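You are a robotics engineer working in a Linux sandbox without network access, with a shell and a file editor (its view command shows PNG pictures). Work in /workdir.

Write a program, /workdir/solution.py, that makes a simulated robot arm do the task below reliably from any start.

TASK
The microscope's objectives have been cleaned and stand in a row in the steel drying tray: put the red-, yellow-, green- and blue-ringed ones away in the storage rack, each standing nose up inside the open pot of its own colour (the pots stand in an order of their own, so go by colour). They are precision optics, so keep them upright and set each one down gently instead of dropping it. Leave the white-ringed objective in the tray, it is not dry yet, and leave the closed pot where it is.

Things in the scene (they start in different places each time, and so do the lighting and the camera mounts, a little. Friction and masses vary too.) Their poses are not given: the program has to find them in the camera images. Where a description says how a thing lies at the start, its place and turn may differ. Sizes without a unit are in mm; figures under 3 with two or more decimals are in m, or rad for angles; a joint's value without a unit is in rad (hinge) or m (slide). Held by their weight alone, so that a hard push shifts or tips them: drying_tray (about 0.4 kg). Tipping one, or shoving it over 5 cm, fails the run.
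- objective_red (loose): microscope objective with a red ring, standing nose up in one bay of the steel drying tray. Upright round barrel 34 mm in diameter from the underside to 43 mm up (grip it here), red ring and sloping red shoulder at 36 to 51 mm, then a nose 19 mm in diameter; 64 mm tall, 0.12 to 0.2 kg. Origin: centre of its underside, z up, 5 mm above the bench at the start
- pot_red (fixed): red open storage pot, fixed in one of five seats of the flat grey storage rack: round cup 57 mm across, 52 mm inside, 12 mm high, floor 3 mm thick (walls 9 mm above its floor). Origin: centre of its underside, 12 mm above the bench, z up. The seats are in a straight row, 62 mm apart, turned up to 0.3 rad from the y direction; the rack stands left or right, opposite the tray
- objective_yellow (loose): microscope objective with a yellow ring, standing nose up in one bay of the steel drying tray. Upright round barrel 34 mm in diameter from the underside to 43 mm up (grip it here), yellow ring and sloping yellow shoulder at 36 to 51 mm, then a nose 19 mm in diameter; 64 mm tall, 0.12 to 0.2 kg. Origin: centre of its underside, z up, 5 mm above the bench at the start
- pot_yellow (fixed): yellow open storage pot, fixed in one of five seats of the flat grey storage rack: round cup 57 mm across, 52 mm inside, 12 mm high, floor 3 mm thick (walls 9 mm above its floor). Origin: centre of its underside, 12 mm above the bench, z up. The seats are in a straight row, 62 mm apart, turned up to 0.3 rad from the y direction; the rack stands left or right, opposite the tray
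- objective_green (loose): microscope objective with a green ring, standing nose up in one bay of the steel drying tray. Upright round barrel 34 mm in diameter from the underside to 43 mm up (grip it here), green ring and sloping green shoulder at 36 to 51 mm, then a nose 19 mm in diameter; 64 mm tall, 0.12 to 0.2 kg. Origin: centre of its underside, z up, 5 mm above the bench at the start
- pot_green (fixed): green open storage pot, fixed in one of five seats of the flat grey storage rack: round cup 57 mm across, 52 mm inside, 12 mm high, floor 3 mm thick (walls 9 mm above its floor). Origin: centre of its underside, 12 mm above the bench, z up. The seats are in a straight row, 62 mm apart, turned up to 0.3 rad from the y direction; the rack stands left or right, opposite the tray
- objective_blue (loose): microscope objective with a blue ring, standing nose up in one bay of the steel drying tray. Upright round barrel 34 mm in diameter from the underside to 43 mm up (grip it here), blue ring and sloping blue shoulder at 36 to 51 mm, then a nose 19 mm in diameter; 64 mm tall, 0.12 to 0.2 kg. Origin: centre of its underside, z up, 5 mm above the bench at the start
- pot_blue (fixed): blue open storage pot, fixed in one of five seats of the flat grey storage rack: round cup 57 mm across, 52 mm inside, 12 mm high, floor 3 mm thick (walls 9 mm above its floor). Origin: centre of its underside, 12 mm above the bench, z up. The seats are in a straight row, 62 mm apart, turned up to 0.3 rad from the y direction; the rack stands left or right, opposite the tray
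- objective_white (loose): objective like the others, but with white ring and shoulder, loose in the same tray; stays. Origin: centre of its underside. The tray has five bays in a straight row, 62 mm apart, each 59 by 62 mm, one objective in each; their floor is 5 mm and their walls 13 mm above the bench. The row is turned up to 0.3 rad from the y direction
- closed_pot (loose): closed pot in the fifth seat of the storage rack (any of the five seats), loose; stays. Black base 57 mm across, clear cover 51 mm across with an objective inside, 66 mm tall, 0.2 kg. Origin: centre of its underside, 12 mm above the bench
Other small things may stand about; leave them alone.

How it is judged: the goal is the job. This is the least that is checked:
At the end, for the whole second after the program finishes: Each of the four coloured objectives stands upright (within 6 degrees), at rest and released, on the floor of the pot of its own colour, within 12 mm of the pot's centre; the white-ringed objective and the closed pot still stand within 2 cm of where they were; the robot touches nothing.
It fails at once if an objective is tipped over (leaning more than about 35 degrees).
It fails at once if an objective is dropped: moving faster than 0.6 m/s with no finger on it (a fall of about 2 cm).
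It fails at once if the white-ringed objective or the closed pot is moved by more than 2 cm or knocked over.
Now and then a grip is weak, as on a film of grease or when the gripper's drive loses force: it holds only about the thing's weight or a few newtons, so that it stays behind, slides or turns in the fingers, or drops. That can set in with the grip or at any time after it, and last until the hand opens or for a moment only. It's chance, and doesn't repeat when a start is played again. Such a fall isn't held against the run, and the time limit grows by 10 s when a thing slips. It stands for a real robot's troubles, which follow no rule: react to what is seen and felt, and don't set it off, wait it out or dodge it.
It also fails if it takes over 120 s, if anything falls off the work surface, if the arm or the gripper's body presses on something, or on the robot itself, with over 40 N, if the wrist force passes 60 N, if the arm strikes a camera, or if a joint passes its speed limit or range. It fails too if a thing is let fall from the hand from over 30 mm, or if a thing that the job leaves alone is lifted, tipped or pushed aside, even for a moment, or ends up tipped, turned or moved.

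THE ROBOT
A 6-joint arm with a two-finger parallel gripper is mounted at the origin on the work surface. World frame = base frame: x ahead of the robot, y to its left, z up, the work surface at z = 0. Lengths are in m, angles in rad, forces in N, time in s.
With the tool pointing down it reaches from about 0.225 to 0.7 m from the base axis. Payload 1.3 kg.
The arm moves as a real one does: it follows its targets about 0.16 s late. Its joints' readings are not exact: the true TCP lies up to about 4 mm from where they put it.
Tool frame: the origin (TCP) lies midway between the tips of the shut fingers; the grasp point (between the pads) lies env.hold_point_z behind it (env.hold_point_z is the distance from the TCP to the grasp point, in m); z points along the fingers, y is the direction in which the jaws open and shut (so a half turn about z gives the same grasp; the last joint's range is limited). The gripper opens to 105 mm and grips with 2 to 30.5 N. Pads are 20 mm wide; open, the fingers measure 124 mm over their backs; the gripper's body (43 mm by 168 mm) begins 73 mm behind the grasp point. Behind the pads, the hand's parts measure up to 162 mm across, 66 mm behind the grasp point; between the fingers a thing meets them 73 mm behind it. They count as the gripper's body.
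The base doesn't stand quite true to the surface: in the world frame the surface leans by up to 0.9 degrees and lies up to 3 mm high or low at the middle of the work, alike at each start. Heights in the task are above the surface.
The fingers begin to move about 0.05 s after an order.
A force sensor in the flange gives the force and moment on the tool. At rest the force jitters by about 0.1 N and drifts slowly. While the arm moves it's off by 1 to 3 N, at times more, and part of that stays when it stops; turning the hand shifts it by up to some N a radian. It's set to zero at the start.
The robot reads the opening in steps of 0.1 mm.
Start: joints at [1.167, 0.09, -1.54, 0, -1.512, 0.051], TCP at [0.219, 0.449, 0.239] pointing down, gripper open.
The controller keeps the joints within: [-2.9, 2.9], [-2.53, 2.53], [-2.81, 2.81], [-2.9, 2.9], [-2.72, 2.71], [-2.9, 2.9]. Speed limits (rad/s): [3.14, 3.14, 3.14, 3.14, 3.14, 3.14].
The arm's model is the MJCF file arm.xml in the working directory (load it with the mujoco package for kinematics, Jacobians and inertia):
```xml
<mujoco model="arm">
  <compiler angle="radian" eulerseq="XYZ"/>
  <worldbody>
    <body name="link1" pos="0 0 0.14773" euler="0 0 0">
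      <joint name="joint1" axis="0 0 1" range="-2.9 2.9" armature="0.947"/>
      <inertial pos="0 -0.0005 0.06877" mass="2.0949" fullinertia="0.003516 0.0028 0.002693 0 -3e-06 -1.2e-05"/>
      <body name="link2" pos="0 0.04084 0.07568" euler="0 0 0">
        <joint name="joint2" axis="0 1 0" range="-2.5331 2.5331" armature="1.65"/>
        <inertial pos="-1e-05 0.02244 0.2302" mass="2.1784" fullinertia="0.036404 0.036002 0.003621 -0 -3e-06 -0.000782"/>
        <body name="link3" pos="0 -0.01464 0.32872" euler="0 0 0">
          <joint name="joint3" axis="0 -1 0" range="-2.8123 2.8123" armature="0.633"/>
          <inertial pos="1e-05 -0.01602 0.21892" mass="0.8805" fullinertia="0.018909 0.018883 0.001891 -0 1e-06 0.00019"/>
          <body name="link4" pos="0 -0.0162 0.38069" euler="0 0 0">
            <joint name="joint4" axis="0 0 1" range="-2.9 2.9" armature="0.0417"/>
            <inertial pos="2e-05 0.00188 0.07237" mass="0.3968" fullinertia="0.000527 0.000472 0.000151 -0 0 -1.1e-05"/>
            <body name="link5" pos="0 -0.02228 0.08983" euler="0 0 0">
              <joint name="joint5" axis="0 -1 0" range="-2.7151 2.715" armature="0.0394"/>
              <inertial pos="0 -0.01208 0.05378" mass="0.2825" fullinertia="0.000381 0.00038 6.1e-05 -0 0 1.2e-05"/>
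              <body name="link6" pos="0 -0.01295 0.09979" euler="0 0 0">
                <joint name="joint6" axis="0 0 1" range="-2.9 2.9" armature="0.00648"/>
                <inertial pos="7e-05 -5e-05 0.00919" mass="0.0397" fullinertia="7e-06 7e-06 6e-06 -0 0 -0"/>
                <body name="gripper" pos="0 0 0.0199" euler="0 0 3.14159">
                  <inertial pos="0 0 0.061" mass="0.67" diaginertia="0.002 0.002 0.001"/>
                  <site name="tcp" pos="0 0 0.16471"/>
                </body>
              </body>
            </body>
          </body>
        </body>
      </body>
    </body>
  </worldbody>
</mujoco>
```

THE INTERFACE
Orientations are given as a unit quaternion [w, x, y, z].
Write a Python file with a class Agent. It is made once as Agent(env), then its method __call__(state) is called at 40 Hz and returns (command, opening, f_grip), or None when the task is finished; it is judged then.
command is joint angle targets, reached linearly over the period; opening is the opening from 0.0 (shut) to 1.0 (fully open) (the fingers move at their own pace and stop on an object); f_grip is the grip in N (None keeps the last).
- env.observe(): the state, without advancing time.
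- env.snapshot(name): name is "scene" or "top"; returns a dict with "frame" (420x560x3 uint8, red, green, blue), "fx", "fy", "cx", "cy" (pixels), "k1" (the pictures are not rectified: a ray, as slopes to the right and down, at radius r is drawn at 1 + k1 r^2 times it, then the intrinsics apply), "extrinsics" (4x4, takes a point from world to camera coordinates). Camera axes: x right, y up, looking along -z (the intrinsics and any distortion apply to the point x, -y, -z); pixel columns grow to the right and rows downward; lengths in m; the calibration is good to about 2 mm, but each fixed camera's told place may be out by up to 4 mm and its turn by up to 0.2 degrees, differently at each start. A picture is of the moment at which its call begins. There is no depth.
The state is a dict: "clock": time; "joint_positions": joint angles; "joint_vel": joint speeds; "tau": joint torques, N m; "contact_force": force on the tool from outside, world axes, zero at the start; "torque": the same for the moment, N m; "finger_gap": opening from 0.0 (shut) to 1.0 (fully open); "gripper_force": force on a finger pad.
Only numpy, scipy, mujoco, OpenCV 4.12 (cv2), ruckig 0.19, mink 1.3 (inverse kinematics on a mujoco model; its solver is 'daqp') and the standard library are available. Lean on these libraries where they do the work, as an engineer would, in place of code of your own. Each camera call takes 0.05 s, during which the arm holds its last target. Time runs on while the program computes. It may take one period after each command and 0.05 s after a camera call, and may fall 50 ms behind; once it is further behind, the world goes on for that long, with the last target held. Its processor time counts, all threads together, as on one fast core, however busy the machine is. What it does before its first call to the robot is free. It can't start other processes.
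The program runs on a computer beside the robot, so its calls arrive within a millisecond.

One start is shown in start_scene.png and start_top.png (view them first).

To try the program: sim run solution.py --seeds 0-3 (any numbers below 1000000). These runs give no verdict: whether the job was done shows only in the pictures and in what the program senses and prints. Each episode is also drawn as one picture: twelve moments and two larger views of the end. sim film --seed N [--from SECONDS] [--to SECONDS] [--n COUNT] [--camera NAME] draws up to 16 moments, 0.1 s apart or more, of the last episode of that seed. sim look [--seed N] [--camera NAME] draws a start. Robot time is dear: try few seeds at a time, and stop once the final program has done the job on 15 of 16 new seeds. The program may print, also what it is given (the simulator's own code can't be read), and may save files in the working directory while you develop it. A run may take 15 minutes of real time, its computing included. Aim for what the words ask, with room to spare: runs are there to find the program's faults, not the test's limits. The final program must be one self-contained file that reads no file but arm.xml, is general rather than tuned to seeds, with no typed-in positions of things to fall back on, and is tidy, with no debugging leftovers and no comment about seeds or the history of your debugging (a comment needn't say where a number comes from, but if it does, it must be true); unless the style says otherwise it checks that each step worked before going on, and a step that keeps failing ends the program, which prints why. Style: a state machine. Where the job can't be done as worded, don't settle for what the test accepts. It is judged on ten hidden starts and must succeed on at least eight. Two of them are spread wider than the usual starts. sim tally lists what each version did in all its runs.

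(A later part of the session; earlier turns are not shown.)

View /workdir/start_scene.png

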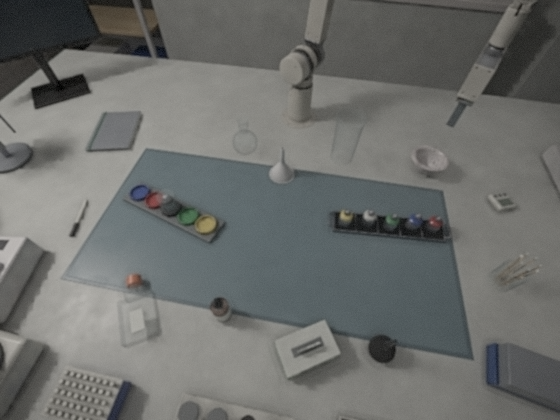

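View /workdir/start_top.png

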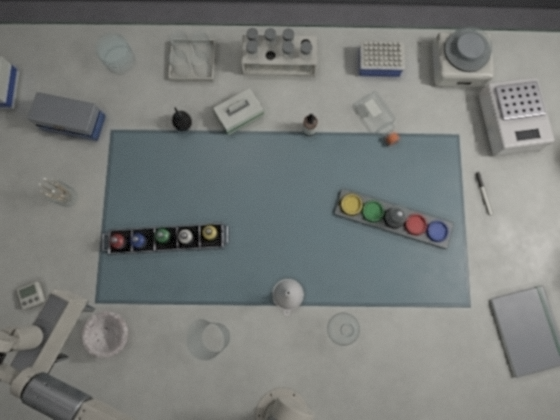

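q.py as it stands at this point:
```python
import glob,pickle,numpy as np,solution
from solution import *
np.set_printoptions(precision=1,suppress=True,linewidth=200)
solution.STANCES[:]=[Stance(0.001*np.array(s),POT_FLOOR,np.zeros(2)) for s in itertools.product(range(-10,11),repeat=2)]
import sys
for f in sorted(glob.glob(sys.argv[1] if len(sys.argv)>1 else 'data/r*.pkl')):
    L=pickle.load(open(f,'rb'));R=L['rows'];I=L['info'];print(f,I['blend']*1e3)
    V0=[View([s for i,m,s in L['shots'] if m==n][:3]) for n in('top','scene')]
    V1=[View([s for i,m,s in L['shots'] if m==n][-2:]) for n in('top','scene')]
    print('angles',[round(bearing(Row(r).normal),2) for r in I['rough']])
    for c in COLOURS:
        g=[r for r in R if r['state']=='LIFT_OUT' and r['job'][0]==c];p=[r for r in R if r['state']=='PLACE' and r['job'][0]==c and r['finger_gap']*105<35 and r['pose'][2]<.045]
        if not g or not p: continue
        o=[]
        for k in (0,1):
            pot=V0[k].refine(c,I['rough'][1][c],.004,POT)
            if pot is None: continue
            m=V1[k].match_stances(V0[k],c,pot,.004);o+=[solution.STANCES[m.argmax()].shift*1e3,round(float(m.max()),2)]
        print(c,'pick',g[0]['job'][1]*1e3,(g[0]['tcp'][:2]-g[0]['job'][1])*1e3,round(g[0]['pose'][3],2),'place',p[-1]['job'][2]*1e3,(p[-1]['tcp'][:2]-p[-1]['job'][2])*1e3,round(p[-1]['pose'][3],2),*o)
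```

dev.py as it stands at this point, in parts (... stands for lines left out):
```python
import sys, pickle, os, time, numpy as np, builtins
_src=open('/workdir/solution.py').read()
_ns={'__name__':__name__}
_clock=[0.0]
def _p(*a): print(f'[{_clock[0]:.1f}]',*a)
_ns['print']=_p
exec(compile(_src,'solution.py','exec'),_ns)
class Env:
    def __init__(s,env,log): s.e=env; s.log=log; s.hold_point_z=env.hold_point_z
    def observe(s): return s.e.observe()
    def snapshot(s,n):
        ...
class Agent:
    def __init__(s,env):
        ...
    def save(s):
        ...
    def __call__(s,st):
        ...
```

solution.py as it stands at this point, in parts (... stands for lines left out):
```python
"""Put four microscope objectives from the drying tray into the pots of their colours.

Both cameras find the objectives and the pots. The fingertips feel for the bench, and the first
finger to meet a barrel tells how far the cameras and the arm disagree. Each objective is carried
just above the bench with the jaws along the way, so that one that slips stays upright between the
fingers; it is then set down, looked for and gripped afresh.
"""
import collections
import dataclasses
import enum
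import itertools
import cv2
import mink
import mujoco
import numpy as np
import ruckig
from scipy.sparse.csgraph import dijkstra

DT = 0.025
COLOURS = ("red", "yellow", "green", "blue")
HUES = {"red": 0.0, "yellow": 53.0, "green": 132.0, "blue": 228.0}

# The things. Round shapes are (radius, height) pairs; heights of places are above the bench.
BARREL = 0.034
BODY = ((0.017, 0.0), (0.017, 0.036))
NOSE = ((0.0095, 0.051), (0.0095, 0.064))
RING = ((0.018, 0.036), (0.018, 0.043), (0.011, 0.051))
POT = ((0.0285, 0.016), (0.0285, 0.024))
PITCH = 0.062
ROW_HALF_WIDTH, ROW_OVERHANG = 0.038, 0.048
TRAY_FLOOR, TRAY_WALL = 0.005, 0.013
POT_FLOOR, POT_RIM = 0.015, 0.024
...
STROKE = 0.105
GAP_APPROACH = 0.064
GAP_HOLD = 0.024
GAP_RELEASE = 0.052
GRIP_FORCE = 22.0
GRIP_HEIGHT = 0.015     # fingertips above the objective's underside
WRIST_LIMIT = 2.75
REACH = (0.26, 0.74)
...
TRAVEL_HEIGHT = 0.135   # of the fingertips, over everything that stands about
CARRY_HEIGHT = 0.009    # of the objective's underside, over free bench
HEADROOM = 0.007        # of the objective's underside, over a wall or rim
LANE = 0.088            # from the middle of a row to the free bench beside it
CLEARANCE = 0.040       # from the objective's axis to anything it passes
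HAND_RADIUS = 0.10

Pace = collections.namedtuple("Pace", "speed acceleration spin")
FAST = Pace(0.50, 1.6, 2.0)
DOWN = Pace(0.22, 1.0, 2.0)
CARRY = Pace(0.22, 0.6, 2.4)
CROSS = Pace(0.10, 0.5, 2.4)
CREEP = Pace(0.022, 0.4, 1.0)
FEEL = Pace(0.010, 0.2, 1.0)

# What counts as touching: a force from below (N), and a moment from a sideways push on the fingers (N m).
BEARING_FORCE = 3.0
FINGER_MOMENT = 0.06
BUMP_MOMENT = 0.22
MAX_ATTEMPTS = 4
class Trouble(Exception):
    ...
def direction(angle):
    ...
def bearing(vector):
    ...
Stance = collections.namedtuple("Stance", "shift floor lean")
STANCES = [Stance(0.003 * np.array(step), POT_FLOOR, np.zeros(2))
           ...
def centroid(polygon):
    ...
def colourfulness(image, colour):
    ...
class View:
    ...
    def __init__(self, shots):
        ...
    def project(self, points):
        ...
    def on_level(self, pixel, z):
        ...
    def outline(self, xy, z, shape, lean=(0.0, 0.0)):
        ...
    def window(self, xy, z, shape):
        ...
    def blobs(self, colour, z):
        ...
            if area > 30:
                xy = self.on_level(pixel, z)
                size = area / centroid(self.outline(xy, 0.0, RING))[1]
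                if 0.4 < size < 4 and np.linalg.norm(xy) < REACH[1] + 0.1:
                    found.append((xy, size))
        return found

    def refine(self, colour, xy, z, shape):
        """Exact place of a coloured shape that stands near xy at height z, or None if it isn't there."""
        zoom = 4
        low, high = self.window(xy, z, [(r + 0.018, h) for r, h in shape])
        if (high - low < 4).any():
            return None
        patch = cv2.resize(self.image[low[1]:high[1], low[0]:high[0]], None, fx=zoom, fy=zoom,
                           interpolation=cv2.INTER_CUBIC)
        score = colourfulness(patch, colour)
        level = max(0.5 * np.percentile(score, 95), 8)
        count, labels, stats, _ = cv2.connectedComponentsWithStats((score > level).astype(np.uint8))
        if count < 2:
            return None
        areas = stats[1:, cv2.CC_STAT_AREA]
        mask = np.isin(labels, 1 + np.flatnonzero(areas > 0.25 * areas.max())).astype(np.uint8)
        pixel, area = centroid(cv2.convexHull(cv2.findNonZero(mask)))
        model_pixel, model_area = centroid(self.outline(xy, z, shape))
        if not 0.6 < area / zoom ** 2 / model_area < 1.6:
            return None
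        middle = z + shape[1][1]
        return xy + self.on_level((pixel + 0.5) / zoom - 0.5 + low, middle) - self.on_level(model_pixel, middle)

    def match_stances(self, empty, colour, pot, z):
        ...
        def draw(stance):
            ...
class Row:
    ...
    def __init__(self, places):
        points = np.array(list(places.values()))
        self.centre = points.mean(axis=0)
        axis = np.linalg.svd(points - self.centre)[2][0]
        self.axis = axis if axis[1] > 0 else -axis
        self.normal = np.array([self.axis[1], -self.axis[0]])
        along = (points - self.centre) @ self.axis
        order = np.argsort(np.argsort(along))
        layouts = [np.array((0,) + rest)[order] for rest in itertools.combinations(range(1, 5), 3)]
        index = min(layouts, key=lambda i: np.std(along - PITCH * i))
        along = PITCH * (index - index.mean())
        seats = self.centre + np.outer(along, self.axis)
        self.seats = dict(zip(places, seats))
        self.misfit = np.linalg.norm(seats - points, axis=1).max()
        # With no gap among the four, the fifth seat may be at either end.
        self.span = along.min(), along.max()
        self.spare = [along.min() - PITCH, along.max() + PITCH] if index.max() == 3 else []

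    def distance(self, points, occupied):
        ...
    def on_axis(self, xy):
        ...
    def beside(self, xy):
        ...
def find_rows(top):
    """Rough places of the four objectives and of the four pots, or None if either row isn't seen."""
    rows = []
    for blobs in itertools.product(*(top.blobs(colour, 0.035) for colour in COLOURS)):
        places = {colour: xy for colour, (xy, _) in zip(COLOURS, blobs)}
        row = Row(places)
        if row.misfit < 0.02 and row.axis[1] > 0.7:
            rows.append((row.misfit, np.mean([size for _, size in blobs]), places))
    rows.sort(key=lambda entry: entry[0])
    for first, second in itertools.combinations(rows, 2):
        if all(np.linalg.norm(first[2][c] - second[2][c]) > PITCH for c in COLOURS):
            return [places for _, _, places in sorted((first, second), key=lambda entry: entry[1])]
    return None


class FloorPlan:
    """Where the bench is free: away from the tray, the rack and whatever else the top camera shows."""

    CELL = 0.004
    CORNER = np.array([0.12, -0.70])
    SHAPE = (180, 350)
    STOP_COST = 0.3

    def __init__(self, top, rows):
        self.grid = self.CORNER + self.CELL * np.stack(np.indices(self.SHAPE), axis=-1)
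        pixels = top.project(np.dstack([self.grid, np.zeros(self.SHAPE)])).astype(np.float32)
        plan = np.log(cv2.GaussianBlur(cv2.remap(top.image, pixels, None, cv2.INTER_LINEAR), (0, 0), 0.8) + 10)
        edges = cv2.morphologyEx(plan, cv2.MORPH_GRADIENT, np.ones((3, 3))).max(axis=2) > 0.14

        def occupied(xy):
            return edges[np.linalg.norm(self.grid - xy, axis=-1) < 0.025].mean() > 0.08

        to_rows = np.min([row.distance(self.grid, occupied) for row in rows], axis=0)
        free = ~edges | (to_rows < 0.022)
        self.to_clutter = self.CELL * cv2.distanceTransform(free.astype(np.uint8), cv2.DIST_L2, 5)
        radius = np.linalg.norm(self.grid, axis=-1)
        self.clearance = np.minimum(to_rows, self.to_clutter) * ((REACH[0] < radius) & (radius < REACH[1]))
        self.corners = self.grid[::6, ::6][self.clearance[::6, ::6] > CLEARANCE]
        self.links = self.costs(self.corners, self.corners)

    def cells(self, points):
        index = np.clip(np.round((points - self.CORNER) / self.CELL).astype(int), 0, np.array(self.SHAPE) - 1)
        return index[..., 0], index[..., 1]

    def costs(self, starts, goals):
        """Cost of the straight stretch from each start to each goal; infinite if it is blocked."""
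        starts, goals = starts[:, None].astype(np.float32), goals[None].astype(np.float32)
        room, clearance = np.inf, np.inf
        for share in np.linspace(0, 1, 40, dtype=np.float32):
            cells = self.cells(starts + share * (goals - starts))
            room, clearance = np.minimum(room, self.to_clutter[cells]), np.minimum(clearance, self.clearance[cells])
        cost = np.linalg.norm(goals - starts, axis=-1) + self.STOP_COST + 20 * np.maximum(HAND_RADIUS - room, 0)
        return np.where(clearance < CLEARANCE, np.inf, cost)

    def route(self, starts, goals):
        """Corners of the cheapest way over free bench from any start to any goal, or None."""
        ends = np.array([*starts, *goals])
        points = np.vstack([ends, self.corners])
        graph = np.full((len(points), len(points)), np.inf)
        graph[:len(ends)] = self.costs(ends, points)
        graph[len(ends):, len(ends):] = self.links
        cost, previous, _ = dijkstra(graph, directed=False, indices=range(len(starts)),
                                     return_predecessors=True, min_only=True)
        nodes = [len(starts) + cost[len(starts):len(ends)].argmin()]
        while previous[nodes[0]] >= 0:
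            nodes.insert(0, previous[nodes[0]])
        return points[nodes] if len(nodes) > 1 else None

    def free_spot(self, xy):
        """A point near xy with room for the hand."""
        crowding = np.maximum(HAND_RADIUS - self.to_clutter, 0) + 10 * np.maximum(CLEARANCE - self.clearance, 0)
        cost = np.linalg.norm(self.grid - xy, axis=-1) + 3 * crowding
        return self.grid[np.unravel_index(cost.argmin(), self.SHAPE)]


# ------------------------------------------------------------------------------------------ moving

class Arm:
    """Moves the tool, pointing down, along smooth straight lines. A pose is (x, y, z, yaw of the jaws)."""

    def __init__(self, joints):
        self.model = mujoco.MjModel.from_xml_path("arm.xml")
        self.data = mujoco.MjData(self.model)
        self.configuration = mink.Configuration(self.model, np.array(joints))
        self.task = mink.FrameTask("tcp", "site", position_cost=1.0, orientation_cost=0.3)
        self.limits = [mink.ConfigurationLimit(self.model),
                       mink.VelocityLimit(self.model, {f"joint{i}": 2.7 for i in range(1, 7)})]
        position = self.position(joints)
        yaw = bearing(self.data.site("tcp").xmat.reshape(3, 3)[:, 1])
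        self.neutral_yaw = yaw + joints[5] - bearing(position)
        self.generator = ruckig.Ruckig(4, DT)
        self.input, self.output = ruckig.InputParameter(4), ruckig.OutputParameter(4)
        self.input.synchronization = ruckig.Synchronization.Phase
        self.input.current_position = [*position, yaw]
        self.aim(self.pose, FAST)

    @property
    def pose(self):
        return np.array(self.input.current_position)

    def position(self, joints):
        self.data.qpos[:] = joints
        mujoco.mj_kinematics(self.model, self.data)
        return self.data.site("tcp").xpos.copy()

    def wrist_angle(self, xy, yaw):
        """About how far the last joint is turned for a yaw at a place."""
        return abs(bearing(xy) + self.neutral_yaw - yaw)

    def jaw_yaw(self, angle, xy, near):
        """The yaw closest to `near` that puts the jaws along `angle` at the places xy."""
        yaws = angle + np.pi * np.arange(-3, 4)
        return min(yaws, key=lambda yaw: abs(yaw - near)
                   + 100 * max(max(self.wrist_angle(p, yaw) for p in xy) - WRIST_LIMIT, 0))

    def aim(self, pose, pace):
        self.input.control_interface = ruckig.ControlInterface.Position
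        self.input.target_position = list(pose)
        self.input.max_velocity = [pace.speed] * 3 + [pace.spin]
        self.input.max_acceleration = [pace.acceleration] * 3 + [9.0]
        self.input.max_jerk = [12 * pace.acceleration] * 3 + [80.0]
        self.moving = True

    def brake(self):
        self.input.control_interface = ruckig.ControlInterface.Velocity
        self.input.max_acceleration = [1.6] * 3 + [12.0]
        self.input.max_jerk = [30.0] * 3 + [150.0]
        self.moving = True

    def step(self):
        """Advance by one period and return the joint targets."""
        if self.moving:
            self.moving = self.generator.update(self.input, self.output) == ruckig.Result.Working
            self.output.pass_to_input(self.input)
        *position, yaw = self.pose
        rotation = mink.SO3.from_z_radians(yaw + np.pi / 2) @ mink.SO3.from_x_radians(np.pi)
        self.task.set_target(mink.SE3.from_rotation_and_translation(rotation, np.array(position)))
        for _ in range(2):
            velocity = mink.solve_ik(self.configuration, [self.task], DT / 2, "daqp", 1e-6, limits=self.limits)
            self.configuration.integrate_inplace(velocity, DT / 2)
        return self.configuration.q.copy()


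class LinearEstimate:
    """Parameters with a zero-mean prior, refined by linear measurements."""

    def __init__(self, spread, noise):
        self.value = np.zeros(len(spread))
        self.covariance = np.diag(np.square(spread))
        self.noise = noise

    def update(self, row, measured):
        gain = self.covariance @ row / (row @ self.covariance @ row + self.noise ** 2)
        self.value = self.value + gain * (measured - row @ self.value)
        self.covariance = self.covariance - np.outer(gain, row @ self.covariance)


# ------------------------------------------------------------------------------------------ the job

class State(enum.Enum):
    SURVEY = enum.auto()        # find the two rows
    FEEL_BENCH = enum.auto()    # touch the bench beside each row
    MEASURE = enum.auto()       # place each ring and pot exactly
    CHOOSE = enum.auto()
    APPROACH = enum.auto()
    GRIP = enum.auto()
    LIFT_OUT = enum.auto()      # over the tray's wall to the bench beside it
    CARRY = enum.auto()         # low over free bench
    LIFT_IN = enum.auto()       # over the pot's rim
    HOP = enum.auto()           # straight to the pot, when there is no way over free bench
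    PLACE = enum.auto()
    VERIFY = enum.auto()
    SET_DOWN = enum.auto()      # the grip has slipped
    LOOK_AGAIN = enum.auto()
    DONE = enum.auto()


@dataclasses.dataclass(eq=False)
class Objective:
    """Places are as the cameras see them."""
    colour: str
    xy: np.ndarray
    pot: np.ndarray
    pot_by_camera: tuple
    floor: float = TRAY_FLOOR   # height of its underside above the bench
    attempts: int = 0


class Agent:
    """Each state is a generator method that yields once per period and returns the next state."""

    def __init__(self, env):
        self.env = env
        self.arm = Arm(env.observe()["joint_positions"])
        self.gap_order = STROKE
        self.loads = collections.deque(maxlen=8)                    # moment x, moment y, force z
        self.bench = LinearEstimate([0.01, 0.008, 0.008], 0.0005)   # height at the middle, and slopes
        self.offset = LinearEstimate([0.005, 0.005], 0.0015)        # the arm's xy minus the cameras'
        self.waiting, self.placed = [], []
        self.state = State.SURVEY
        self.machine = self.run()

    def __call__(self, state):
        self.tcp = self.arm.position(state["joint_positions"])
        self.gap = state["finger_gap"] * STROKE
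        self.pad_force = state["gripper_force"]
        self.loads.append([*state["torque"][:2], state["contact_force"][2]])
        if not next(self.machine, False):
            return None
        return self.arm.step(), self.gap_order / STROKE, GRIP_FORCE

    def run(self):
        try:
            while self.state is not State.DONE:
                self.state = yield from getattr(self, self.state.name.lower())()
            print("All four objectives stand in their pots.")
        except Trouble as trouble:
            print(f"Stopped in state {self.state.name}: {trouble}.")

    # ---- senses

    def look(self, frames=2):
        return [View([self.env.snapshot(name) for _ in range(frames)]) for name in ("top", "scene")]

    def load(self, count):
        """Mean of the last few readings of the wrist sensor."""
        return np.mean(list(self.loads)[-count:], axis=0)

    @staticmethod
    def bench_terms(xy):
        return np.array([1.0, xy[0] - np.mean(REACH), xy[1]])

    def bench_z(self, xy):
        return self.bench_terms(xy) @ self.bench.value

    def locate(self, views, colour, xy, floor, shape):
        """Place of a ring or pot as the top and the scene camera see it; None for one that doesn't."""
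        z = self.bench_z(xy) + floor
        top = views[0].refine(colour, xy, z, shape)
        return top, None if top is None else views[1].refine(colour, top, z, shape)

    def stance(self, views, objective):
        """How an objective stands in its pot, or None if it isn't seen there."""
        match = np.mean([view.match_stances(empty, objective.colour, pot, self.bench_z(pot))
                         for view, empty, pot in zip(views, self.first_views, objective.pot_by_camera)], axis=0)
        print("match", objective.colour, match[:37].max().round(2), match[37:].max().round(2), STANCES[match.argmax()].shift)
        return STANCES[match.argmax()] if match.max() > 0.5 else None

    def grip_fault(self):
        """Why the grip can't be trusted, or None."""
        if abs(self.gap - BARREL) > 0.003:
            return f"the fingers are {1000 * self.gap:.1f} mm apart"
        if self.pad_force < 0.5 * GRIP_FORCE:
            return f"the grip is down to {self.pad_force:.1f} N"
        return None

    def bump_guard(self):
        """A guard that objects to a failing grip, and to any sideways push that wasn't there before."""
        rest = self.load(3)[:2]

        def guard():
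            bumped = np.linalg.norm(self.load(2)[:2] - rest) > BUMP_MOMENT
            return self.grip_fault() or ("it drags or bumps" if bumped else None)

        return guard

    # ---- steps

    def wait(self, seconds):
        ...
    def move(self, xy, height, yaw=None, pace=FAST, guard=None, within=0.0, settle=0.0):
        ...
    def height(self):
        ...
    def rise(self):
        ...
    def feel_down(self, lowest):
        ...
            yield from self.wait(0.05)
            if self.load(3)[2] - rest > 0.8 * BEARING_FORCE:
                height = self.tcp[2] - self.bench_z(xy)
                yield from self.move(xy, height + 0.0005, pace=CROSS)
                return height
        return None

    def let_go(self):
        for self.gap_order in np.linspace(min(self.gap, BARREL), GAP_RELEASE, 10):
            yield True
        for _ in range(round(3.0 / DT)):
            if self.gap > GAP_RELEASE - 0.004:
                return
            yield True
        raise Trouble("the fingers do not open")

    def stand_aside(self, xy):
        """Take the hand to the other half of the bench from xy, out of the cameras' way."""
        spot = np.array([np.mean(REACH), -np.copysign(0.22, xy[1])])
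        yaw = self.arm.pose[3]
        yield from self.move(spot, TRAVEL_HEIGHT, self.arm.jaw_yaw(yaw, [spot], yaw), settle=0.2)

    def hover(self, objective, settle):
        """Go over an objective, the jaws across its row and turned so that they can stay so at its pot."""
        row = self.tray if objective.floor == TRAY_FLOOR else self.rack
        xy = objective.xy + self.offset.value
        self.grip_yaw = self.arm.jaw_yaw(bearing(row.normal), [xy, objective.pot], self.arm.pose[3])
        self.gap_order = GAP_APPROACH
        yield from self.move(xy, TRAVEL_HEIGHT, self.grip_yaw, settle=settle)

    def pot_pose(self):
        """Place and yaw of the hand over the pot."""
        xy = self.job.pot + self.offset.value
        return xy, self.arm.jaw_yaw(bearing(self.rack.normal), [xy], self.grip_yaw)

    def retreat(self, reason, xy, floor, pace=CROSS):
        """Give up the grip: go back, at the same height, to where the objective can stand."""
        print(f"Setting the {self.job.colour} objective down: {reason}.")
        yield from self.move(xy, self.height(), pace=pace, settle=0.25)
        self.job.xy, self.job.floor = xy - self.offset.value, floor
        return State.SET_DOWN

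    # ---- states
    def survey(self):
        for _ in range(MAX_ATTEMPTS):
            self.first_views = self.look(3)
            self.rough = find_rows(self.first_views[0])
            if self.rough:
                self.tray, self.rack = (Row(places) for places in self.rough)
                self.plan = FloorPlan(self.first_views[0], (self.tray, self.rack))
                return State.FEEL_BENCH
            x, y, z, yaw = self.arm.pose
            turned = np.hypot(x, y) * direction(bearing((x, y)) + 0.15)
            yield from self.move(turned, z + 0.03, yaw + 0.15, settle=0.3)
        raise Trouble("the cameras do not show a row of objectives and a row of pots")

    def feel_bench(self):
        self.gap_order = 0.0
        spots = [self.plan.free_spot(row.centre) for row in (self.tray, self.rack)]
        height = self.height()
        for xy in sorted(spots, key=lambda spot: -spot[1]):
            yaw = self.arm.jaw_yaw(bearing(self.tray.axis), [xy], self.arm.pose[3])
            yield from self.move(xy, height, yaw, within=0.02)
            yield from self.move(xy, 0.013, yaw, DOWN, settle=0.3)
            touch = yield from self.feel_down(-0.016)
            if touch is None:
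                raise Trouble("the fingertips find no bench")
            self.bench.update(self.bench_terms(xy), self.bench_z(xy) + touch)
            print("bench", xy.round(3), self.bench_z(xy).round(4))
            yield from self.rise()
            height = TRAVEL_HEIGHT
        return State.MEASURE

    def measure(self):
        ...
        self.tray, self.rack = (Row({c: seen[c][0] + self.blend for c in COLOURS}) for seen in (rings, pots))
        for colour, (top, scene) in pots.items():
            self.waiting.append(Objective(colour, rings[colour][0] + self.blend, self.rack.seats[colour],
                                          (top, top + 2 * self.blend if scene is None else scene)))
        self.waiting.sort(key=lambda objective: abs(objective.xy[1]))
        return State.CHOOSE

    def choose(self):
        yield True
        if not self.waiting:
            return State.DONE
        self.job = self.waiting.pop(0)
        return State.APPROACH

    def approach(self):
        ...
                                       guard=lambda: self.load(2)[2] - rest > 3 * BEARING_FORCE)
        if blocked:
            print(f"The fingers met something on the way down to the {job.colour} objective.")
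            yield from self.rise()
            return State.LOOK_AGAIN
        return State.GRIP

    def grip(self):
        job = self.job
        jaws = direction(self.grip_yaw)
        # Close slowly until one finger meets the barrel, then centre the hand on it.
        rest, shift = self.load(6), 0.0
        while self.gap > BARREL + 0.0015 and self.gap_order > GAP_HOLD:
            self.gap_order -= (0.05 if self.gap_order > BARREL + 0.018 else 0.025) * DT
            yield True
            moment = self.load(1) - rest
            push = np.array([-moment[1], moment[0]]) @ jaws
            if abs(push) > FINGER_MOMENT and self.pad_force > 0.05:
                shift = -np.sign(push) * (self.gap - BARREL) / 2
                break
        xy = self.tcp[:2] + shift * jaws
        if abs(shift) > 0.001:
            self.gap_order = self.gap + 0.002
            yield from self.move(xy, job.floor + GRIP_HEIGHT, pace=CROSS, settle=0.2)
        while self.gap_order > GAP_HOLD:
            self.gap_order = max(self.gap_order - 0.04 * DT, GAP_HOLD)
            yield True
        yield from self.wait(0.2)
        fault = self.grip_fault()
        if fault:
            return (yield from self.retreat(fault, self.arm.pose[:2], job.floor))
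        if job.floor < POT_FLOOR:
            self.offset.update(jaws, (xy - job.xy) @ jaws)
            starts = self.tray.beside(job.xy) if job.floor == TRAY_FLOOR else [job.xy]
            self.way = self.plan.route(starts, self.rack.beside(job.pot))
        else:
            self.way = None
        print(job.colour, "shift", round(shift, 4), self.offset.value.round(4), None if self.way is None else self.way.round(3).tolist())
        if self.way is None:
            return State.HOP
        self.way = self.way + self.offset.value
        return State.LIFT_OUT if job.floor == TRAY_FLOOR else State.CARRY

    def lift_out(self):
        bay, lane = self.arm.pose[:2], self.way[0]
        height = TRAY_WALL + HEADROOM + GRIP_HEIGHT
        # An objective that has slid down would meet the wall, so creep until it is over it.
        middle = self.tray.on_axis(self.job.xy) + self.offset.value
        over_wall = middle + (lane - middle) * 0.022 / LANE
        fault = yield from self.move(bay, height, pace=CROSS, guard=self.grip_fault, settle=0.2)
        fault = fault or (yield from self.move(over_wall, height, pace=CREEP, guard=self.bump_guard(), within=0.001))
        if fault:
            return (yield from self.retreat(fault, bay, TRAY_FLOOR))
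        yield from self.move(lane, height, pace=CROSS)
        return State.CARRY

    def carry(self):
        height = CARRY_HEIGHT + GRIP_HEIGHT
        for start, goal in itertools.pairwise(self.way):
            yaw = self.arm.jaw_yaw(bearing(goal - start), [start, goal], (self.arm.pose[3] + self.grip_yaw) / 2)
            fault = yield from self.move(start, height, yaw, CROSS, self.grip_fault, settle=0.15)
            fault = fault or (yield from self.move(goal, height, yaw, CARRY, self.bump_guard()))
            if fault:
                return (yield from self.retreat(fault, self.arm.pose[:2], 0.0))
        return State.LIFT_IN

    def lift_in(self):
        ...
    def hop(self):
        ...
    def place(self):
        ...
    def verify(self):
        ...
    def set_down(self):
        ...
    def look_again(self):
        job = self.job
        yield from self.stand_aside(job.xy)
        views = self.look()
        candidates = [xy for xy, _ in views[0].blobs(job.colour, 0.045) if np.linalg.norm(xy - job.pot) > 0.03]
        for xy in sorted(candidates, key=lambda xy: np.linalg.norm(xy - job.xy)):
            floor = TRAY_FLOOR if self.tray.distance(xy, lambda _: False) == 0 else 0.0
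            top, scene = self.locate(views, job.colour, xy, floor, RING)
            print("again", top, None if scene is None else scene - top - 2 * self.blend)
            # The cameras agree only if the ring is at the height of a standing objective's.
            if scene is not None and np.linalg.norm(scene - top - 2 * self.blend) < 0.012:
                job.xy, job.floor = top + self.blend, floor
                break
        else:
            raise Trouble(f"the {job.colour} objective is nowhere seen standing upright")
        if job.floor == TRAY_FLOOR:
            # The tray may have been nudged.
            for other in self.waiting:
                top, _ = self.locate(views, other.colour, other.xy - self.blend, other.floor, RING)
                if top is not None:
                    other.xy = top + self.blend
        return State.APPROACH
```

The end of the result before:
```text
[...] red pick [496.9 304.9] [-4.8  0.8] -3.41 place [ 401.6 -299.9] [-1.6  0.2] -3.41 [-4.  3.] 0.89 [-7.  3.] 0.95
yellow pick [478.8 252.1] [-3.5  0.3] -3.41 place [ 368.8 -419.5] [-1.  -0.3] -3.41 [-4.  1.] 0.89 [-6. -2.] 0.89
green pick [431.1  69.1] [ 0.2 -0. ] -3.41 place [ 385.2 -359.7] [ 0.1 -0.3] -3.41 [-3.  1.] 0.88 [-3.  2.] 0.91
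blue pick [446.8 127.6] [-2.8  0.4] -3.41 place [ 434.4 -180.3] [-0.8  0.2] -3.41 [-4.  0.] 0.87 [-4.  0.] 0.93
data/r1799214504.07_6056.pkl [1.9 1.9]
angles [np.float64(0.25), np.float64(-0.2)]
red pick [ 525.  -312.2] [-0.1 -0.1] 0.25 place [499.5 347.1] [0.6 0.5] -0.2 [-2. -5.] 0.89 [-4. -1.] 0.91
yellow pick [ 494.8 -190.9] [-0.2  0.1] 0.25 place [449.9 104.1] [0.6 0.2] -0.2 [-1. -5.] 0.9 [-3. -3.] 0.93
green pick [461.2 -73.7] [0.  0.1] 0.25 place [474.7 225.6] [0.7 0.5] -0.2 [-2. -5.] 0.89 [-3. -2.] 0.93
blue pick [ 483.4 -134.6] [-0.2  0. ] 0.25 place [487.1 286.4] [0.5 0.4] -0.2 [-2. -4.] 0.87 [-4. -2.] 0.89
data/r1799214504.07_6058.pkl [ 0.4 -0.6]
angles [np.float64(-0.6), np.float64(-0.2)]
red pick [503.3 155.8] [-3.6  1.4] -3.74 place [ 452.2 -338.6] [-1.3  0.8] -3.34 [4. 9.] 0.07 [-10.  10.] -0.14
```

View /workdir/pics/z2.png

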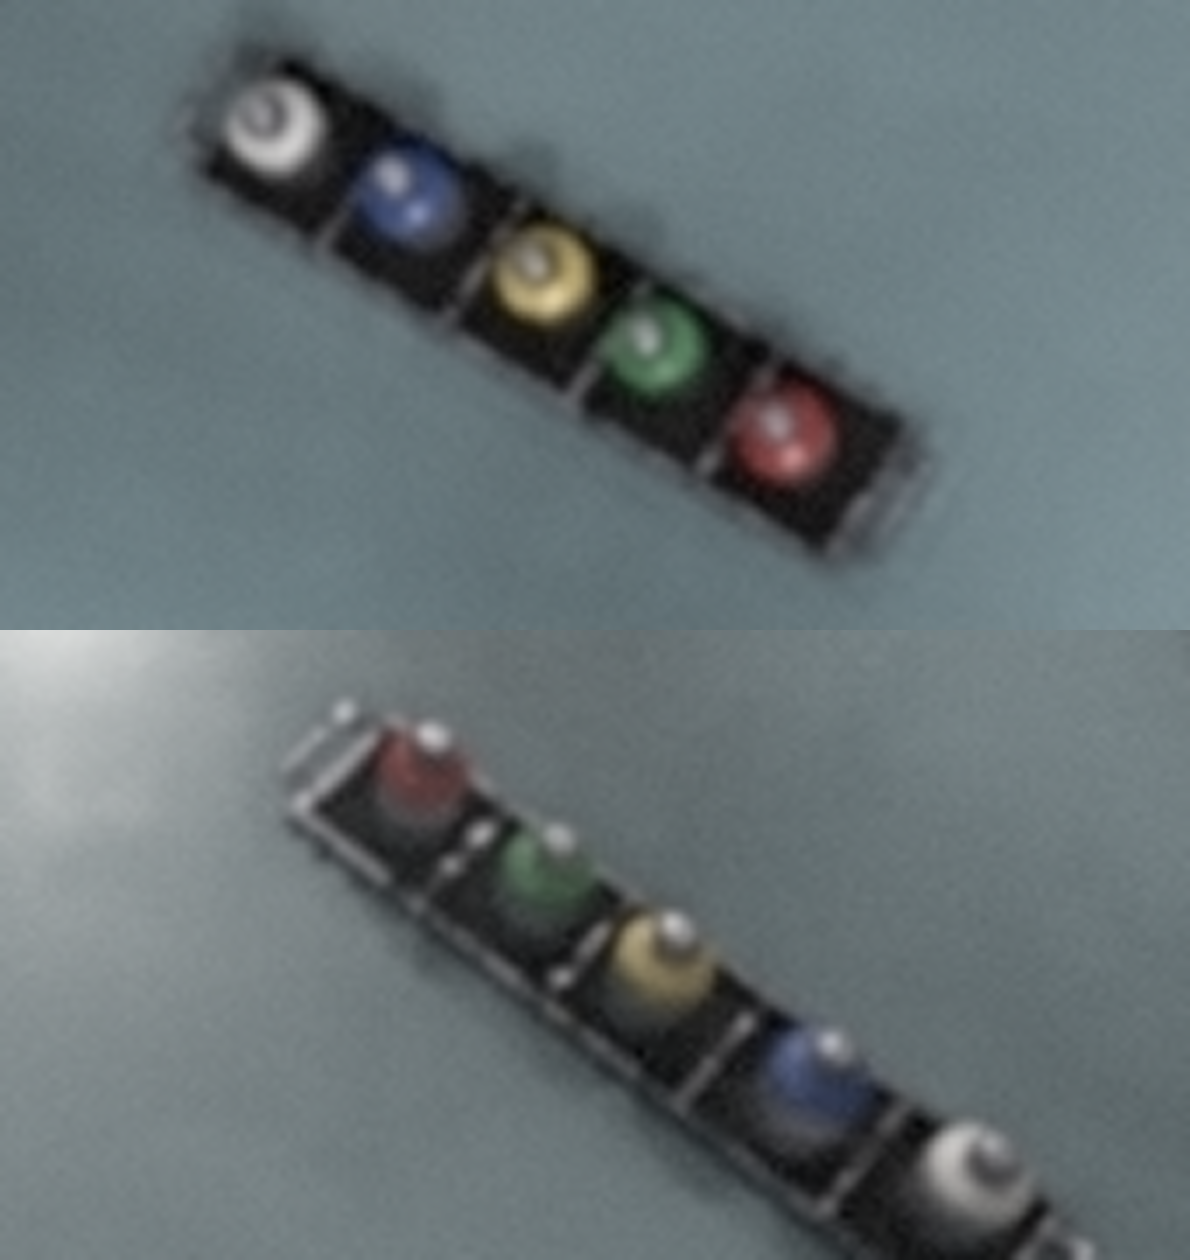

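```bash
cd /workdir; python - <<'E'
s=open('solution.py').read()
def rep(a,b,n=1):
    global s
    assert s.count(a)>=1,a
    if n: assert s.count(a)==n,(a,s.count(a))
    s=s.replace(a,b)
def between(a,b,new):
    global s
    i=s.index(a);j=s.index(b,i);s=s[:i]+new+s[j:]
between('Both cameras find','"""\nimport','''Both cameras find the objectives and the pots. The fingers then feel for one pot, the bench and each
barrel, which tells how far the cameras and the arm disagree at the rack and at the tray. Each
objective is carried just above the bench with the jaws along the way, so that one that slips stays
upright between the fingers; it is then set down, looked for and gripped afresh.
''')
rep("BARREL = 0.034\n","BARREL, POT_WIDTH = 0.034, 0.057\n")
rep("row.axis[1] > 0.7","row.axis[1] > 0.5")
rep('''        # With no gap among the four, the fifth seat may be at either end.
        self.span = along.min(), along.max()
        self.spare = [along.min() - PITCH, along.max() + PITCH] if index.max() == 3 else []
''','''        self.span = along.min(), along.max()
        # Where along the row the fifth seat may be: in the gap, or at either end if there is no gap.
        self.spare = [PITCH * (i - index.mean()) for i in range(index.max() - 4, 5) if i not in index]
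''')
rep("CROSS = Pace(0.10, 0.5, 2.4)","CROSS = Pace(0.12, 0.6, 2.5)")
rep("CARRY = Pace(0.22, 0.6, 2.4)","CARRY = Pace(0.24, 0.6, 2.5)")
rep("FAST = Pace(0.50, 1.6, 2.0)","FAST = Pace(0.50, 1.6, 1.8)")
rep("    def refine(self, colour, xy, z, shape):\n","    def refine(self, colour, xy, z, shape, ignore=None):\n")
rep('''or None if it isn't there."""
        zoom = 4
        low, high = self.window(xy, z, [(r + 0.018''','''or None if it isn't there.

        `ignore` is an outline within which the colour belongs to something else.
        """
        zoom = 4
        low, high = self.window(xy, z, [(r + 0.018''')
rep('''        score = colourfulness(patch, colour)
''','''        score = colourfulness(patch, colour)
        if ignore is not None:
            cv2.fillConvexPoly(score, np.round((ignore - low + 0.5) * zoom).astype(np.int32), 0)
''')
rep('''    FEEL_BENCH = enum.auto()    # touch the bench beside each row
''','''    FEEL_POT = enum.auto()      # touch the floor and the wall of one pot
    FEEL_BENCH = enum.auto()    # touch the bench beside the tray
''')
rep("    MEASURE = enum.auto()       # place each ring and pot exactly\n","")
rep('''        self.offset = LinearEstimate([0.005, 0.005], 0.0015)        # the arm's xy minus the cameras'
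''','''        self.offset = LinearEstimate([0.005, 0.008, 0.008] * 2, 0.0008)   # the arm's x and y minus the cameras'
        self.tray_felt = False
''')
between("    @staticmethod\n    def bench_terms","    def stance",'''    def bench_z(self, xy):
        return plane_terms(xy) @ self.bench.value

    def for_arm(self, xy):
        """The arm's xy for a place that the cameras see at xy."""
        return xy + self.offset.value.reshape(2, 3) @ plane_terms(xy)

    def locate(self, views, colour, xy, floor, shape, pots=(None, None)):
        """Place of a ring or pot as the top and the scene camera see it; None for one that doesn't."""
        z = self.bench_z(xy) + floor
        ignore = [None if pot is None else view.outline(pot, self.bench_z(pot), [(r + 0.005, h) for r, h in POT])
                  for view, pot in zip(views, pots)]
        top = views[0].refine(colour, xy, z, shape, ignore[0])
        return top, None if top is None else views[1].refine(colour, top, z, shape, ignore[1])

    def measure(self):
        """Place every ring and pot in the first pictures, by what is known of the bench's height."""
        rings = {c: self.locate(self.first_views, c, self.rough[0][c], TRAY_FLOOR, RING) for c in COLOURS}
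        pots = {c: self.locate(self.first_views, c, self.rough[1][c], 0.0, POT) for c in COLOURS}
        sightings = [*rings.values(), *pots.values()]
        if any(top is None for top, _ in sightings):
            raise Trouble("a ring or a pot does not have the shape it should")
        # Places come from the sharper top view, moved halfway towards where the scene camera puts them.
        differences = [scene - top for top, scene in sightings if scene is not None]
        self.blend = 0.5 * np.median(differences, axis=0) if differences else np.zeros(2)
        self.tray, self.rack = (Row({c: seen[c][0] + self.blend for c in COLOURS}) for seen in (rings, pots))
        self.waiting = [Objective(colour, rings[colour][0] + self.blend, self.rack.seats[colour],
                                  (top, top + 2 * self.blend if scene is None else scene))
                        for colour, (top, scene) in pots.items()]
        self.waiting.sort(key=lambda objective: abs(objective.xy[1]))

''')
rep('''class LinearEstimate:''','''def plane_terms(xy):
    """Factors of a plane's value at the middle of the work and of its two slopes."""
    return np.array([1.0, xy[0] - np.mean(REACH), xy[1]])


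class LinearEstimate:''')
rep('''    def let_go(self):''','''    def feel_level(self, xy, level):
        """Touch, with shut fingers, a surface `level` above the bench, to learn the bench's height."""
        yield from self.move(xy, level + 0.013, pace=DOWN, settle=0.3)
        touch = yield from self.feel_down(level - 0.014)
        if touch is None:
            raise Trouble("the fingertips find no surface")
        self.bench.update(plane_terms(xy), self.bench_z(xy) + touch - level)
        print("bench", xy.round(3), self.bench_z(xy).round(4))

    def feel_side(self, width):
        """Close until one finger meets a round thing; return its centre, as far as that shows it."""
        jaws, rest = direction(self.arm.pose[3]), self.load(6)
        while self.gap > width + 0.001 and self.gap_order > width - 0.008 and self.pad_force < 0.5 * GRIP_FORCE:
            self.gap_order -= (0.05 if self.gap_order > width + 0.014 else 0.025) * DT
            yield True
            moment = self.load(1) - rest
            push = np.array([-moment[1], moment[0]]) @ jaws
            if abs(push) > FINGER_MOMENT and self.pad_force > 0.05:
                self.gap_order = self.gap + 0.002
                return self.tcp[:2] + np.sign(push) * (self.gap - width) / 2 * jaws
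        return self.tcp[:2]

    def learn_offset(self, seen, felt):
        """Learn from a centre that was felt along the jaws how far the cameras and the arm disagree."""
        jaws = direction(self.arm.pose[3])
        print("felt", round(self.arm.pose[3], 2), round(1e3 * (felt - self.for_arm(seen)) @ jaws, 1), end=" ")
        self.offset.update(np.kron(jaws, plane_terms(seen)), (felt - seen) @ jaws)
        print((1e3 * (self.for_arm(seen) - seen)).round(1))

    def let_go(self):''')
between("    def hover(","    def retreat",'''    def hover(self, objective, settle):
        """Go over an objective, the jaws across its row and turned so that they can stay so at its pot."""
        row = self.tray if objective.floor == TRAY_FLOOR else self.rack
        xy = self.for_arm(objective.xy)
        yaw = self.grip_yaw = self.arm.jaw_yaw(bearing(row.normal), [xy, objective.pot], self.arm.pose[3])
        if not self.tray_felt:
            yaw = min(yaw - 0.6, yaw + 0.6, key=lambda slanted: self.arm.wrist_angle(xy, slanted))
        self.gap_order = GAP_APPROACH
        yield from self.move(xy, TRAVEL_HEIGHT, yaw, settle=settle)

    def pot_pose(self):
        """Place and yaw of the hand over the pot."""
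        xy = self.for_arm(self.job.pot)
        return xy, self.arm.jaw_yaw(bearing(self.rack.normal), [xy], self.grip_yaw)

''')
rep("self.job.xy, self.job.floor = xy - self.offset.value, floor","self.job.xy, self.job.floor = 2 * xy - self.for_arm(xy), floor")
between("                self.tray, self.rack = (Row(places)","            x, y, z, yaw","""                self.measure()
                self.plan = FloorPlan(self.first_views[0], (self.tray, self.rack))
                return State.FEEL_POT
""")
between("    def feel_bench(","    def choose",'''    def feel_pot(self):
        rack = self.rack

        def awkwardness(colour):
            along = (rack.seats[colour] - rack.centre) @ rack.axis
            return abs(along) + any(abs(along - closed) < 1.5 * PITCH for closed in rack.spare)

        colour = min(COLOURS, key=awkwardness)
        xy = rack.seats[colour]
        across = self.arm.jaw_yaw(bearing(rack.normal), [xy], bearing(xy) + self.arm.neutral_yaw)
        yaws = sorted((across - 0.5, across + 0.5), key=lambda yaw: abs(yaw - self.arm.pose[3]))
        self.gap_order = 0.0
        yield from self.move(xy, self.height(), yaws[0], within=0.02)
        yield from self.feel_level(xy, POT_FLOOR)
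        yield from self.move(xy, POT_RIM + 0.012, pace=CROSS, settle=0.2)
        self.gap_order = POT_WIDTH + 0.026
        self.measure()
        pot = self.rack.seats[colour]
        yield from self.open_to(POT_WIDTH + 0.026)
        for yaw in yaws:
            self.gap_order = POT_WIDTH + 0.026
            yield from self.move(self.for_arm(pot), POT_RIM - 0.006, yaw, CROSS, settle=0.35)
            self.learn_offset(pot, (yield from self.feel_side(POT_WIDTH)))
            yield from self.open_to(POT_WIDTH + 0.02)
        yield from self.rise()
        return State.FEEL_BENCH

    def feel_bench(self):
        self.gap_order = 0.0
        xy, yaw = self.plan.free_spot(self.tray.centre), self.arm.pose[3]
        yield from self.move(xy, TRAVEL_HEIGHT, self.arm.jaw_yaw(yaw, [xy], yaw), within=0.015)
        yield from self.feel_level(xy, 0.0)
        yield from self.rise()
        return State.CHOOSE

''')
between("    def let_go(self):","    def stand_aside",'''    def open_to(self, gap):
        self.gap_order = gap
        for _ in range(round(3.0 / DT)):
            if self.gap > gap - 0.004:
                return
            yield True
        raise Trouble("the fingers do not open")

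    def let_go(self):
        for self.gap_order in np.linspace(min(self.gap, BARREL), GAP_RELEASE, 10):
            yield True
        yield from self.open_to(GAP_RELEASE)

''')
between("    def grip(self):","    def lift_out",'''    def grip(self):
        job = self.job
        height = job.floor + GRIP_HEIGHT
        if not self.tray_felt:
            # A first touch with the jaws aslant, so that the barrel is felt from two directions.
            self.learn_offset(job.xy, (yield from self.feel_side(BARREL)))
            yield from self.open_to(GAP_RELEASE)
            yield from self.move(self.for_arm(job.xy), height, self.grip_yaw, CROSS, settle=0.3)
            self.tray_felt = True
        centre = yield from self.feel_side(BARREL)
        if np.linalg.norm(centre - self.tcp[:2]) > 0.0012:
            yield from self.move(centre, height, pace=CROSS, settle=0.2)
        while self.gap_order > GAP_HOLD:
            self.gap_order = max(self.gap_order - 0.04 * DT, GAP_HOLD)
            yield True
        yield from self.wait(0.15)
        fault = self.grip_fault()
        if fault:
            return (yield from self.retreat(fault, self.arm.pose[:2], job.floor))
        way = None
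        if job.floor < POT_FLOOR:
            self.learn_offset(job.xy, centre)
            starts = self.tray.beside(job.xy) if job.floor == TRAY_FLOOR else [job.xy]
            way = self.plan.route(starts, self.rack.beside(job.pot))
        print(job.colour, None if way is None else way.round(3).tolist())
        self.way = None if way is None else [self.for_arm(corner) for corner in way]
        if self.way is None:
            return State.HOP
        return State.LIFT_OUT if job.floor == TRAY_FLOOR else State.CARRY

''')
rep("middle = self.tray.on_axis(self.job.xy) + self.offset.value","middle = self.for_arm(self.tray.on_axis(self.job.xy))")
between("        for start, goal in itertools.pairwise(self.way):","            if fault:",'''        for leg, (start, goal) in enumerate(itertools.pairwise(self.way)):
            yaw = self.arm.jaw_yaw(bearing(goal - start), [start, goal], (self.arm.pose[3] + self.grip_yaw) / 2)
            fault = None
            if leg == 0 or abs(yaw - self.arm.pose[3]) > 0.3:
                fault = yield from self.move(start, height, yaw, CROSS, self.grip_fault, settle=0.15)
            fault = fault or (yield from self.move(goal, height, yaw, CARRY, self.bump_guard(), within=0.002))
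''')
between("        candidates = [xy for xy, _ in views","        if job.floor == TRAY_FLOOR:\n            # The tray",'''        candidates = [xy for xy, _ in views[0].blobs(job.colour, 0.045) if np.linalg.norm(xy - job.pot) > 0.03]
        for xy in sorted(candidates, key=lambda xy: np.linalg.norm(xy - job.xy)):
            floor = TRAY_FLOOR if self.tray.distance(xy, lambda _: False) == 0 else 0.0
            top, scene = self.locate(views, job.colour, xy, floor, RING, job.pot_by_camera)
            print("again", top, None if scene is None else scene - top - 2 * self.blend)
            # The cameras agree only if the ring is at the height of a standing objective's.
            if top is not None and (scene is None or np.linalg.norm(scene - top - 2 * self.blend) < 0.014):
                job.xy, job.floor = top + self.blend, floor
                break
        else:
            raise Trouble(f"the {job.colour} objective is nowhere seen standing upright")
''')
assert 'self.offset.value' not in s.replace('self.offset.value.reshape','')
open('solution.py','w').write(s)
d=open('dev.py').read().replace("def _p(*a): print(f'[{_clock[0]:.1f}]',*a)","def _p(*a,**k): print(f'[{_clock[0]:.1f}]',*a,**k)")
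open('dev.py','w').write(d)
E
mkdir -p old; mv data/r* old/; sim run dev.py --seeds 3-5; python q.py
```

```text
seed 3: ran (92.86 s, 0.81 s of it while the program computed)
  peaks (forces smoothed over 0.04 s; joint_speed as a share of its limit): {'wrist_N': 9.97, 'joint_speed': 0.83}
  printed:
    data/r1799214739.66_11093.pkl
    [4.4] bench [0.486 0.287] 0.0041
    [7.1] felt -0.7 -1.3 [7.1] [-1.   0.8]
    [9.0] felt 0.3 3.0 [9.0] [1.2 3.4]
    [13.8] bench [ 0.564 -0.152] 0.0042
    [17.2] felt -0.35 -0.0 [17.2] [0.9 2.7]
    [19.8] felt 0.25 -1.4 [19.8] [0.2 1.1]
    [19.8] green [[0.549, -0.051], [0.561, 0.208]]
    [30.8] contact -0.0017
    [32.8] match green 0.9 0.8 [-0.003 -0.003]
    [35.6] felt 0.25 -0.1 [35.6] [-0.1  0.6]
    [35.6] blue [[0.565, -0.113], [0.573, 0.269]]
    [46.6] contact -0.0004
    [48.9] match green 0.9 0.8 [-0.003 -0.003]
    [48.9] match blue 0.87 0.8 [-0.003  0.   ]
    [51.7] felt 0.25 -0.2 [51.7] [-0.3  0.2]
    [51.7] yellow [[0.58, -0.169], [0.536, 0.086]]
    [55.8] Setting the yellow objective down: the grip is down to 9.8 N.
    [59.3] again [ 0.57346869 -0.14520328] [0.00072988 0.00045035]
    [63.1] felt -0.2 -0.1 [63.1] [-0.2  0.6]
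    [63.1] yellow [[0.575, -0.143], [0.536, 0.086]]
    [70.8] contact -0.0001
    [72.9] match green 0.9 0.8 [-0.003 -0.003]
    [72.9] match blue 0.86 0.8 [-0.003  0.   ]
    [72.9] match yellow 0.9 0.81 [-0.003 -0.003]
    [75.8] felt 0.25 -0.0 [75.8] [-0.7 -0.5]
    [75.8] red [[0.611, -0.29], [0.576, 0.044], [0.586, 0.329]]
    [88.5] contact -0.0005
    [91.0] match green 0.9 0.8 [-0.003 -0.003]
    [91.0] match blue 0.86 0.8 [-0.003  0.   ]
    [91.0] match yellow 0.9 0.81 [-0.003 -0.003]
    [91.0] match red 0.86 0.83 [-0.003  0.   ]
    [91.4] All four objectives stand in their pots.
seed 4: ran (88.97 s, 0.92 s of it while the program computed)
  peaks (forces smoothed over 0.04 s; joint_speed as a share of its limit): {'wrist_N': 10.29, 'joint_speed': 0.8}
  printed:
    data/r1799214739.66_11094.pkl
    [5.5] bench [ 0.451 -0.34 ] 0.005
    [8.1] felt -2.84 -3.8 [8.1] [3.5 1.1]
    [10.0] felt -3.84 -3.2 [10.0] [ 4.7 -2.4]
    [15.0] bench [0.62  0.188] 0.0038
    [18.2] felt -3.14 -2.1 [18.2] [ 5.1 -1.6]
    [20.9] felt -3.74 2.7 [20.9] [4.8 2.2]
    [20.9] red [[0.576, 0.106], [0.576, -0.1], [0.539, -0.356]]
    [33.1] contact -0.001
    [35.4] match red 0.91 0.81 [0.003 0.003]
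    [38.2] felt -3.74 0.1 [38.2] [4.8 2.7]
    [38.2] green [[0.611, 0.157], [0.551, -0.295]]
    [49.7] contact -0.0002
    [52.0] match red 0.91 0.81 [0.003 0.003]
    [52.0] match green 0.89 0.81 [0.    0.003]
    [54.8] felt -3.74 0.0 [54.8] [4.8 3.2]
    [54.8] yellow [[0.642, 0.201], [0.408, -0.148], [0.354, -0.382]]
    [67.8] contact -0.0002
    [70.4] match red 0.91 0.81 [0.003 0.003]
    [70.4] match green 0.9 0.82 [0.    0.003]
    [70.4] match yellow 0.89 0.81 [0.    0.003]
    [73.3] felt -3.74 -0.0 [73.3] [4.8 3.7]
    [73.3] blue [[0.68, 0.257], [0.563, -0.234]]
    [84.9] contact -0.0005
    [87.2] match red 0.91 0.81 [0.003 0.003]
    [87.2] match green 0.89 0.82 [0.    0.003]
    [87.2] match yellow 0.89 0.82 [0.    0.003]
    [87.2] match blue 0.89 0.86 [0. 0.]
    [87.6] All four objectives stand in their pots.
seed 5: stopped at 120.01 s: out of time (120.01 s, 1.34 s of it while the program computed)
  peaks (forces smoothed over 0.04 s; joint_speed as a share of its limit): {'wrist_N': 13.48, 'joint_speed': 0.8}
  printed:
    data/r1799214739.67_11095.pkl
    [4.5] bench [0.505 0.219] 0.004
    [7.2] felt -0.77 -2.6 [7.2] [-1.8  1.8]
    [9.2] felt 0.23 2.6 [9.2] [0.3 3.9]
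    [13.8] bench [ 0.384 -0.176] 0.0047
    [17.2] felt -1.19 5.2 [17.2] [ 1.9 -1.4]
    [19.4] felt -0.59 0.5 [19.4] [ 2.5 -1.2]
    [19.4] red [[0.418, -0.111], [0.576, 0.116], [0.591, 0.194]]
    [31.2] contact 0.0004
    [33.3] match red 0.86 0.86 [ 0.    -0.003]
    [36.0] felt -0.59 -0.2 [36.0] [ 2.7 -1.8]
    [36.0] green [[0.388, -0.157], [0.576, 0.092], [0.574, 0.134]]
    [47.6] contact -0.0002
    [49.8] match red 0.87 0.86 [ 0.    -0.003]
    [49.8] match green 0.87 0.85 [ 0.    -0.003]
    [52.6] felt -0.59 -0.2 [52.6] [ 3.1 -3.1]
    [52.6] yellow [[0.465, -0.358], [0.624, -0.172], [0.608, 0.254]]
    [65.8] contact -0.0003
    [68.3] match red 0.86 0.86 [ 0.    -0.003]
    [68.3] match green 0.87 0.85 [ 0.    -0.003]
    [68.3] match yellow 0.85 0.86 [ 0.006     -0.0103923]
    [69.5] match yellow 0.85 0.86 [ 0.006     -0.0103923]
    [69.5] The yellow objective leans on the rim of its pot.
    [74.2] yellow None
    [78.2] contact 0.0034
    [80.8] match red 0.87 0.86 [ 0.    -0.003]
    [80.8] match green 0.87 0.85 [ 0.    -0.003]
    [80.8] match yellow 0.83 0.83 [ 0.0103923 -0.006    ]
    [82.1] match yellow 0.83 0.83 [ 0.0103923 -0.006    ]
    [82.1] The yellow objective leans on the rim of its pot.
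    [86.7] yellow None
    [90.7] contact 0.0043
    [93.2] match red 0.86 0.86 [ 0.    -0.003]
    [93.2] match green 0.87 0.85 [ 0.    -0.003]
    [93.2] match yellow 0.82 0.81 [0.003 0.003]
    [96.6] felt -0.59 -1.5 [96.6] [ 2.7 -3.4]
    [96.6] blue None
    [106.0] contact -0.0018
    [108.6] match red 0.86 0.86 [ 0.    -0.003]
    [108.6] match green 0.87 0.85 [ 0.    -0.003]
    [108.6] match yellow 0.82 0.81 [0.003 0.003]
    [108.6] match blue 0.84 0.87 [ 0.006     -0.0103923]
    [108.6] The blue objective leans on the rim of its pot.
    [113.5] blue None
    [117.6] contact 0.0024
seed 3 drawn, picture: /workdir/pics/film_11_3.png
seed 4 drawn, picture: /workdir/pics/film_11_4.png
seed 5 drawn, picture: /workdir/pics/film_11_5.png
3 run
data/r1799214739.66_11093.pkl [1.9 1.8]
angles [np.float64(0.25), np.float64(-0.2)]
red pick [ 525.1 -312.4] [-0.7 -0.5] 0.25 place [499.5 347. ] [1.9 4.1] -0.2 [-3. -2.] 0.86 [-3.  1.] 0.89
yellow pick [ 494.9 -191. ] [-0.3  0.3] 0.25 place [449.9 104. ] [1.2 2.3] -0.2 [-1. -3.] 0.88 [-3. -3.] 0.92
green pick [461.3 -73.8] [-1.   2.9] 0.25 place [474.7 225.5] [1.6 3.2] -0.2 [-1. -5.] 0.89 [-3. -2.] 0.93
blue pick [ 483.5 -134.7] [-0.2  0.7] 0.25 place [487.1 286.3] [1.8 3.7] -0.2 [-2. -2.] 0.87 [-2.  1.] 0.89
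data/r1799214739.66_11094.pkl [ 0.5 -0.6]
angles [np.float64(-0.6), np.float64(-0.2)]
red pick [503.3 155.8] [ 2.4 -0. ] -3.74 place [ 452.3 -338.6] [ 5.4 -2.7] -3.34 [4. 5.] 0.91 [0. 3.] 0.94
yellow pick [569.6 250.4] [4.8 3.2] -3.74 place [ 440.3 -399.4] [ 5.5 -3.2] -3.34 [2. 2.] 0.89 [0. 1.] 0.92
green pick [539.1 206.5] [5.  2.7] -3.74 place [ 464.4 -277.8] [ 5.4 -2.1] -3.34 [2. 2.] 0.91 [-2.  1.] 0.91
blue pick [606.7 307.2] [4.7 3.8] -3.74 place [ 476.4 -216.9] [ 5.4 -1.3] -3.34 [2. 0.] 0.88 [0. 0.] 0.92
data/r1799214739.67_11095.pkl [ 1.5 -0.9]
angles [np.float64(-0.59), np.float64(-0.27)]
red pick [ 494.1 -162.3] [ 2.2 -1.5] -0.59 place [506.2 217.9] [1.  3.8] -0.27 [ 2. -3.] 0.86 [-3.  1.] 0.9
yellow pick [ 392.5 -308.9] [ 3.2 -2.9] -0.59 place [522.9 277.6] [0.8 4.6] -0.27 [ 4. -2.] 0.8 [1. 5.] 0.89
green pick [ 457.2 -204. ] [ 2.5 -1.6] -0.59 place [489.5 158.2] [1.3 3. ] -0.27 [ 2. -3.] 0.86 [-3. -1.] 0.9
```

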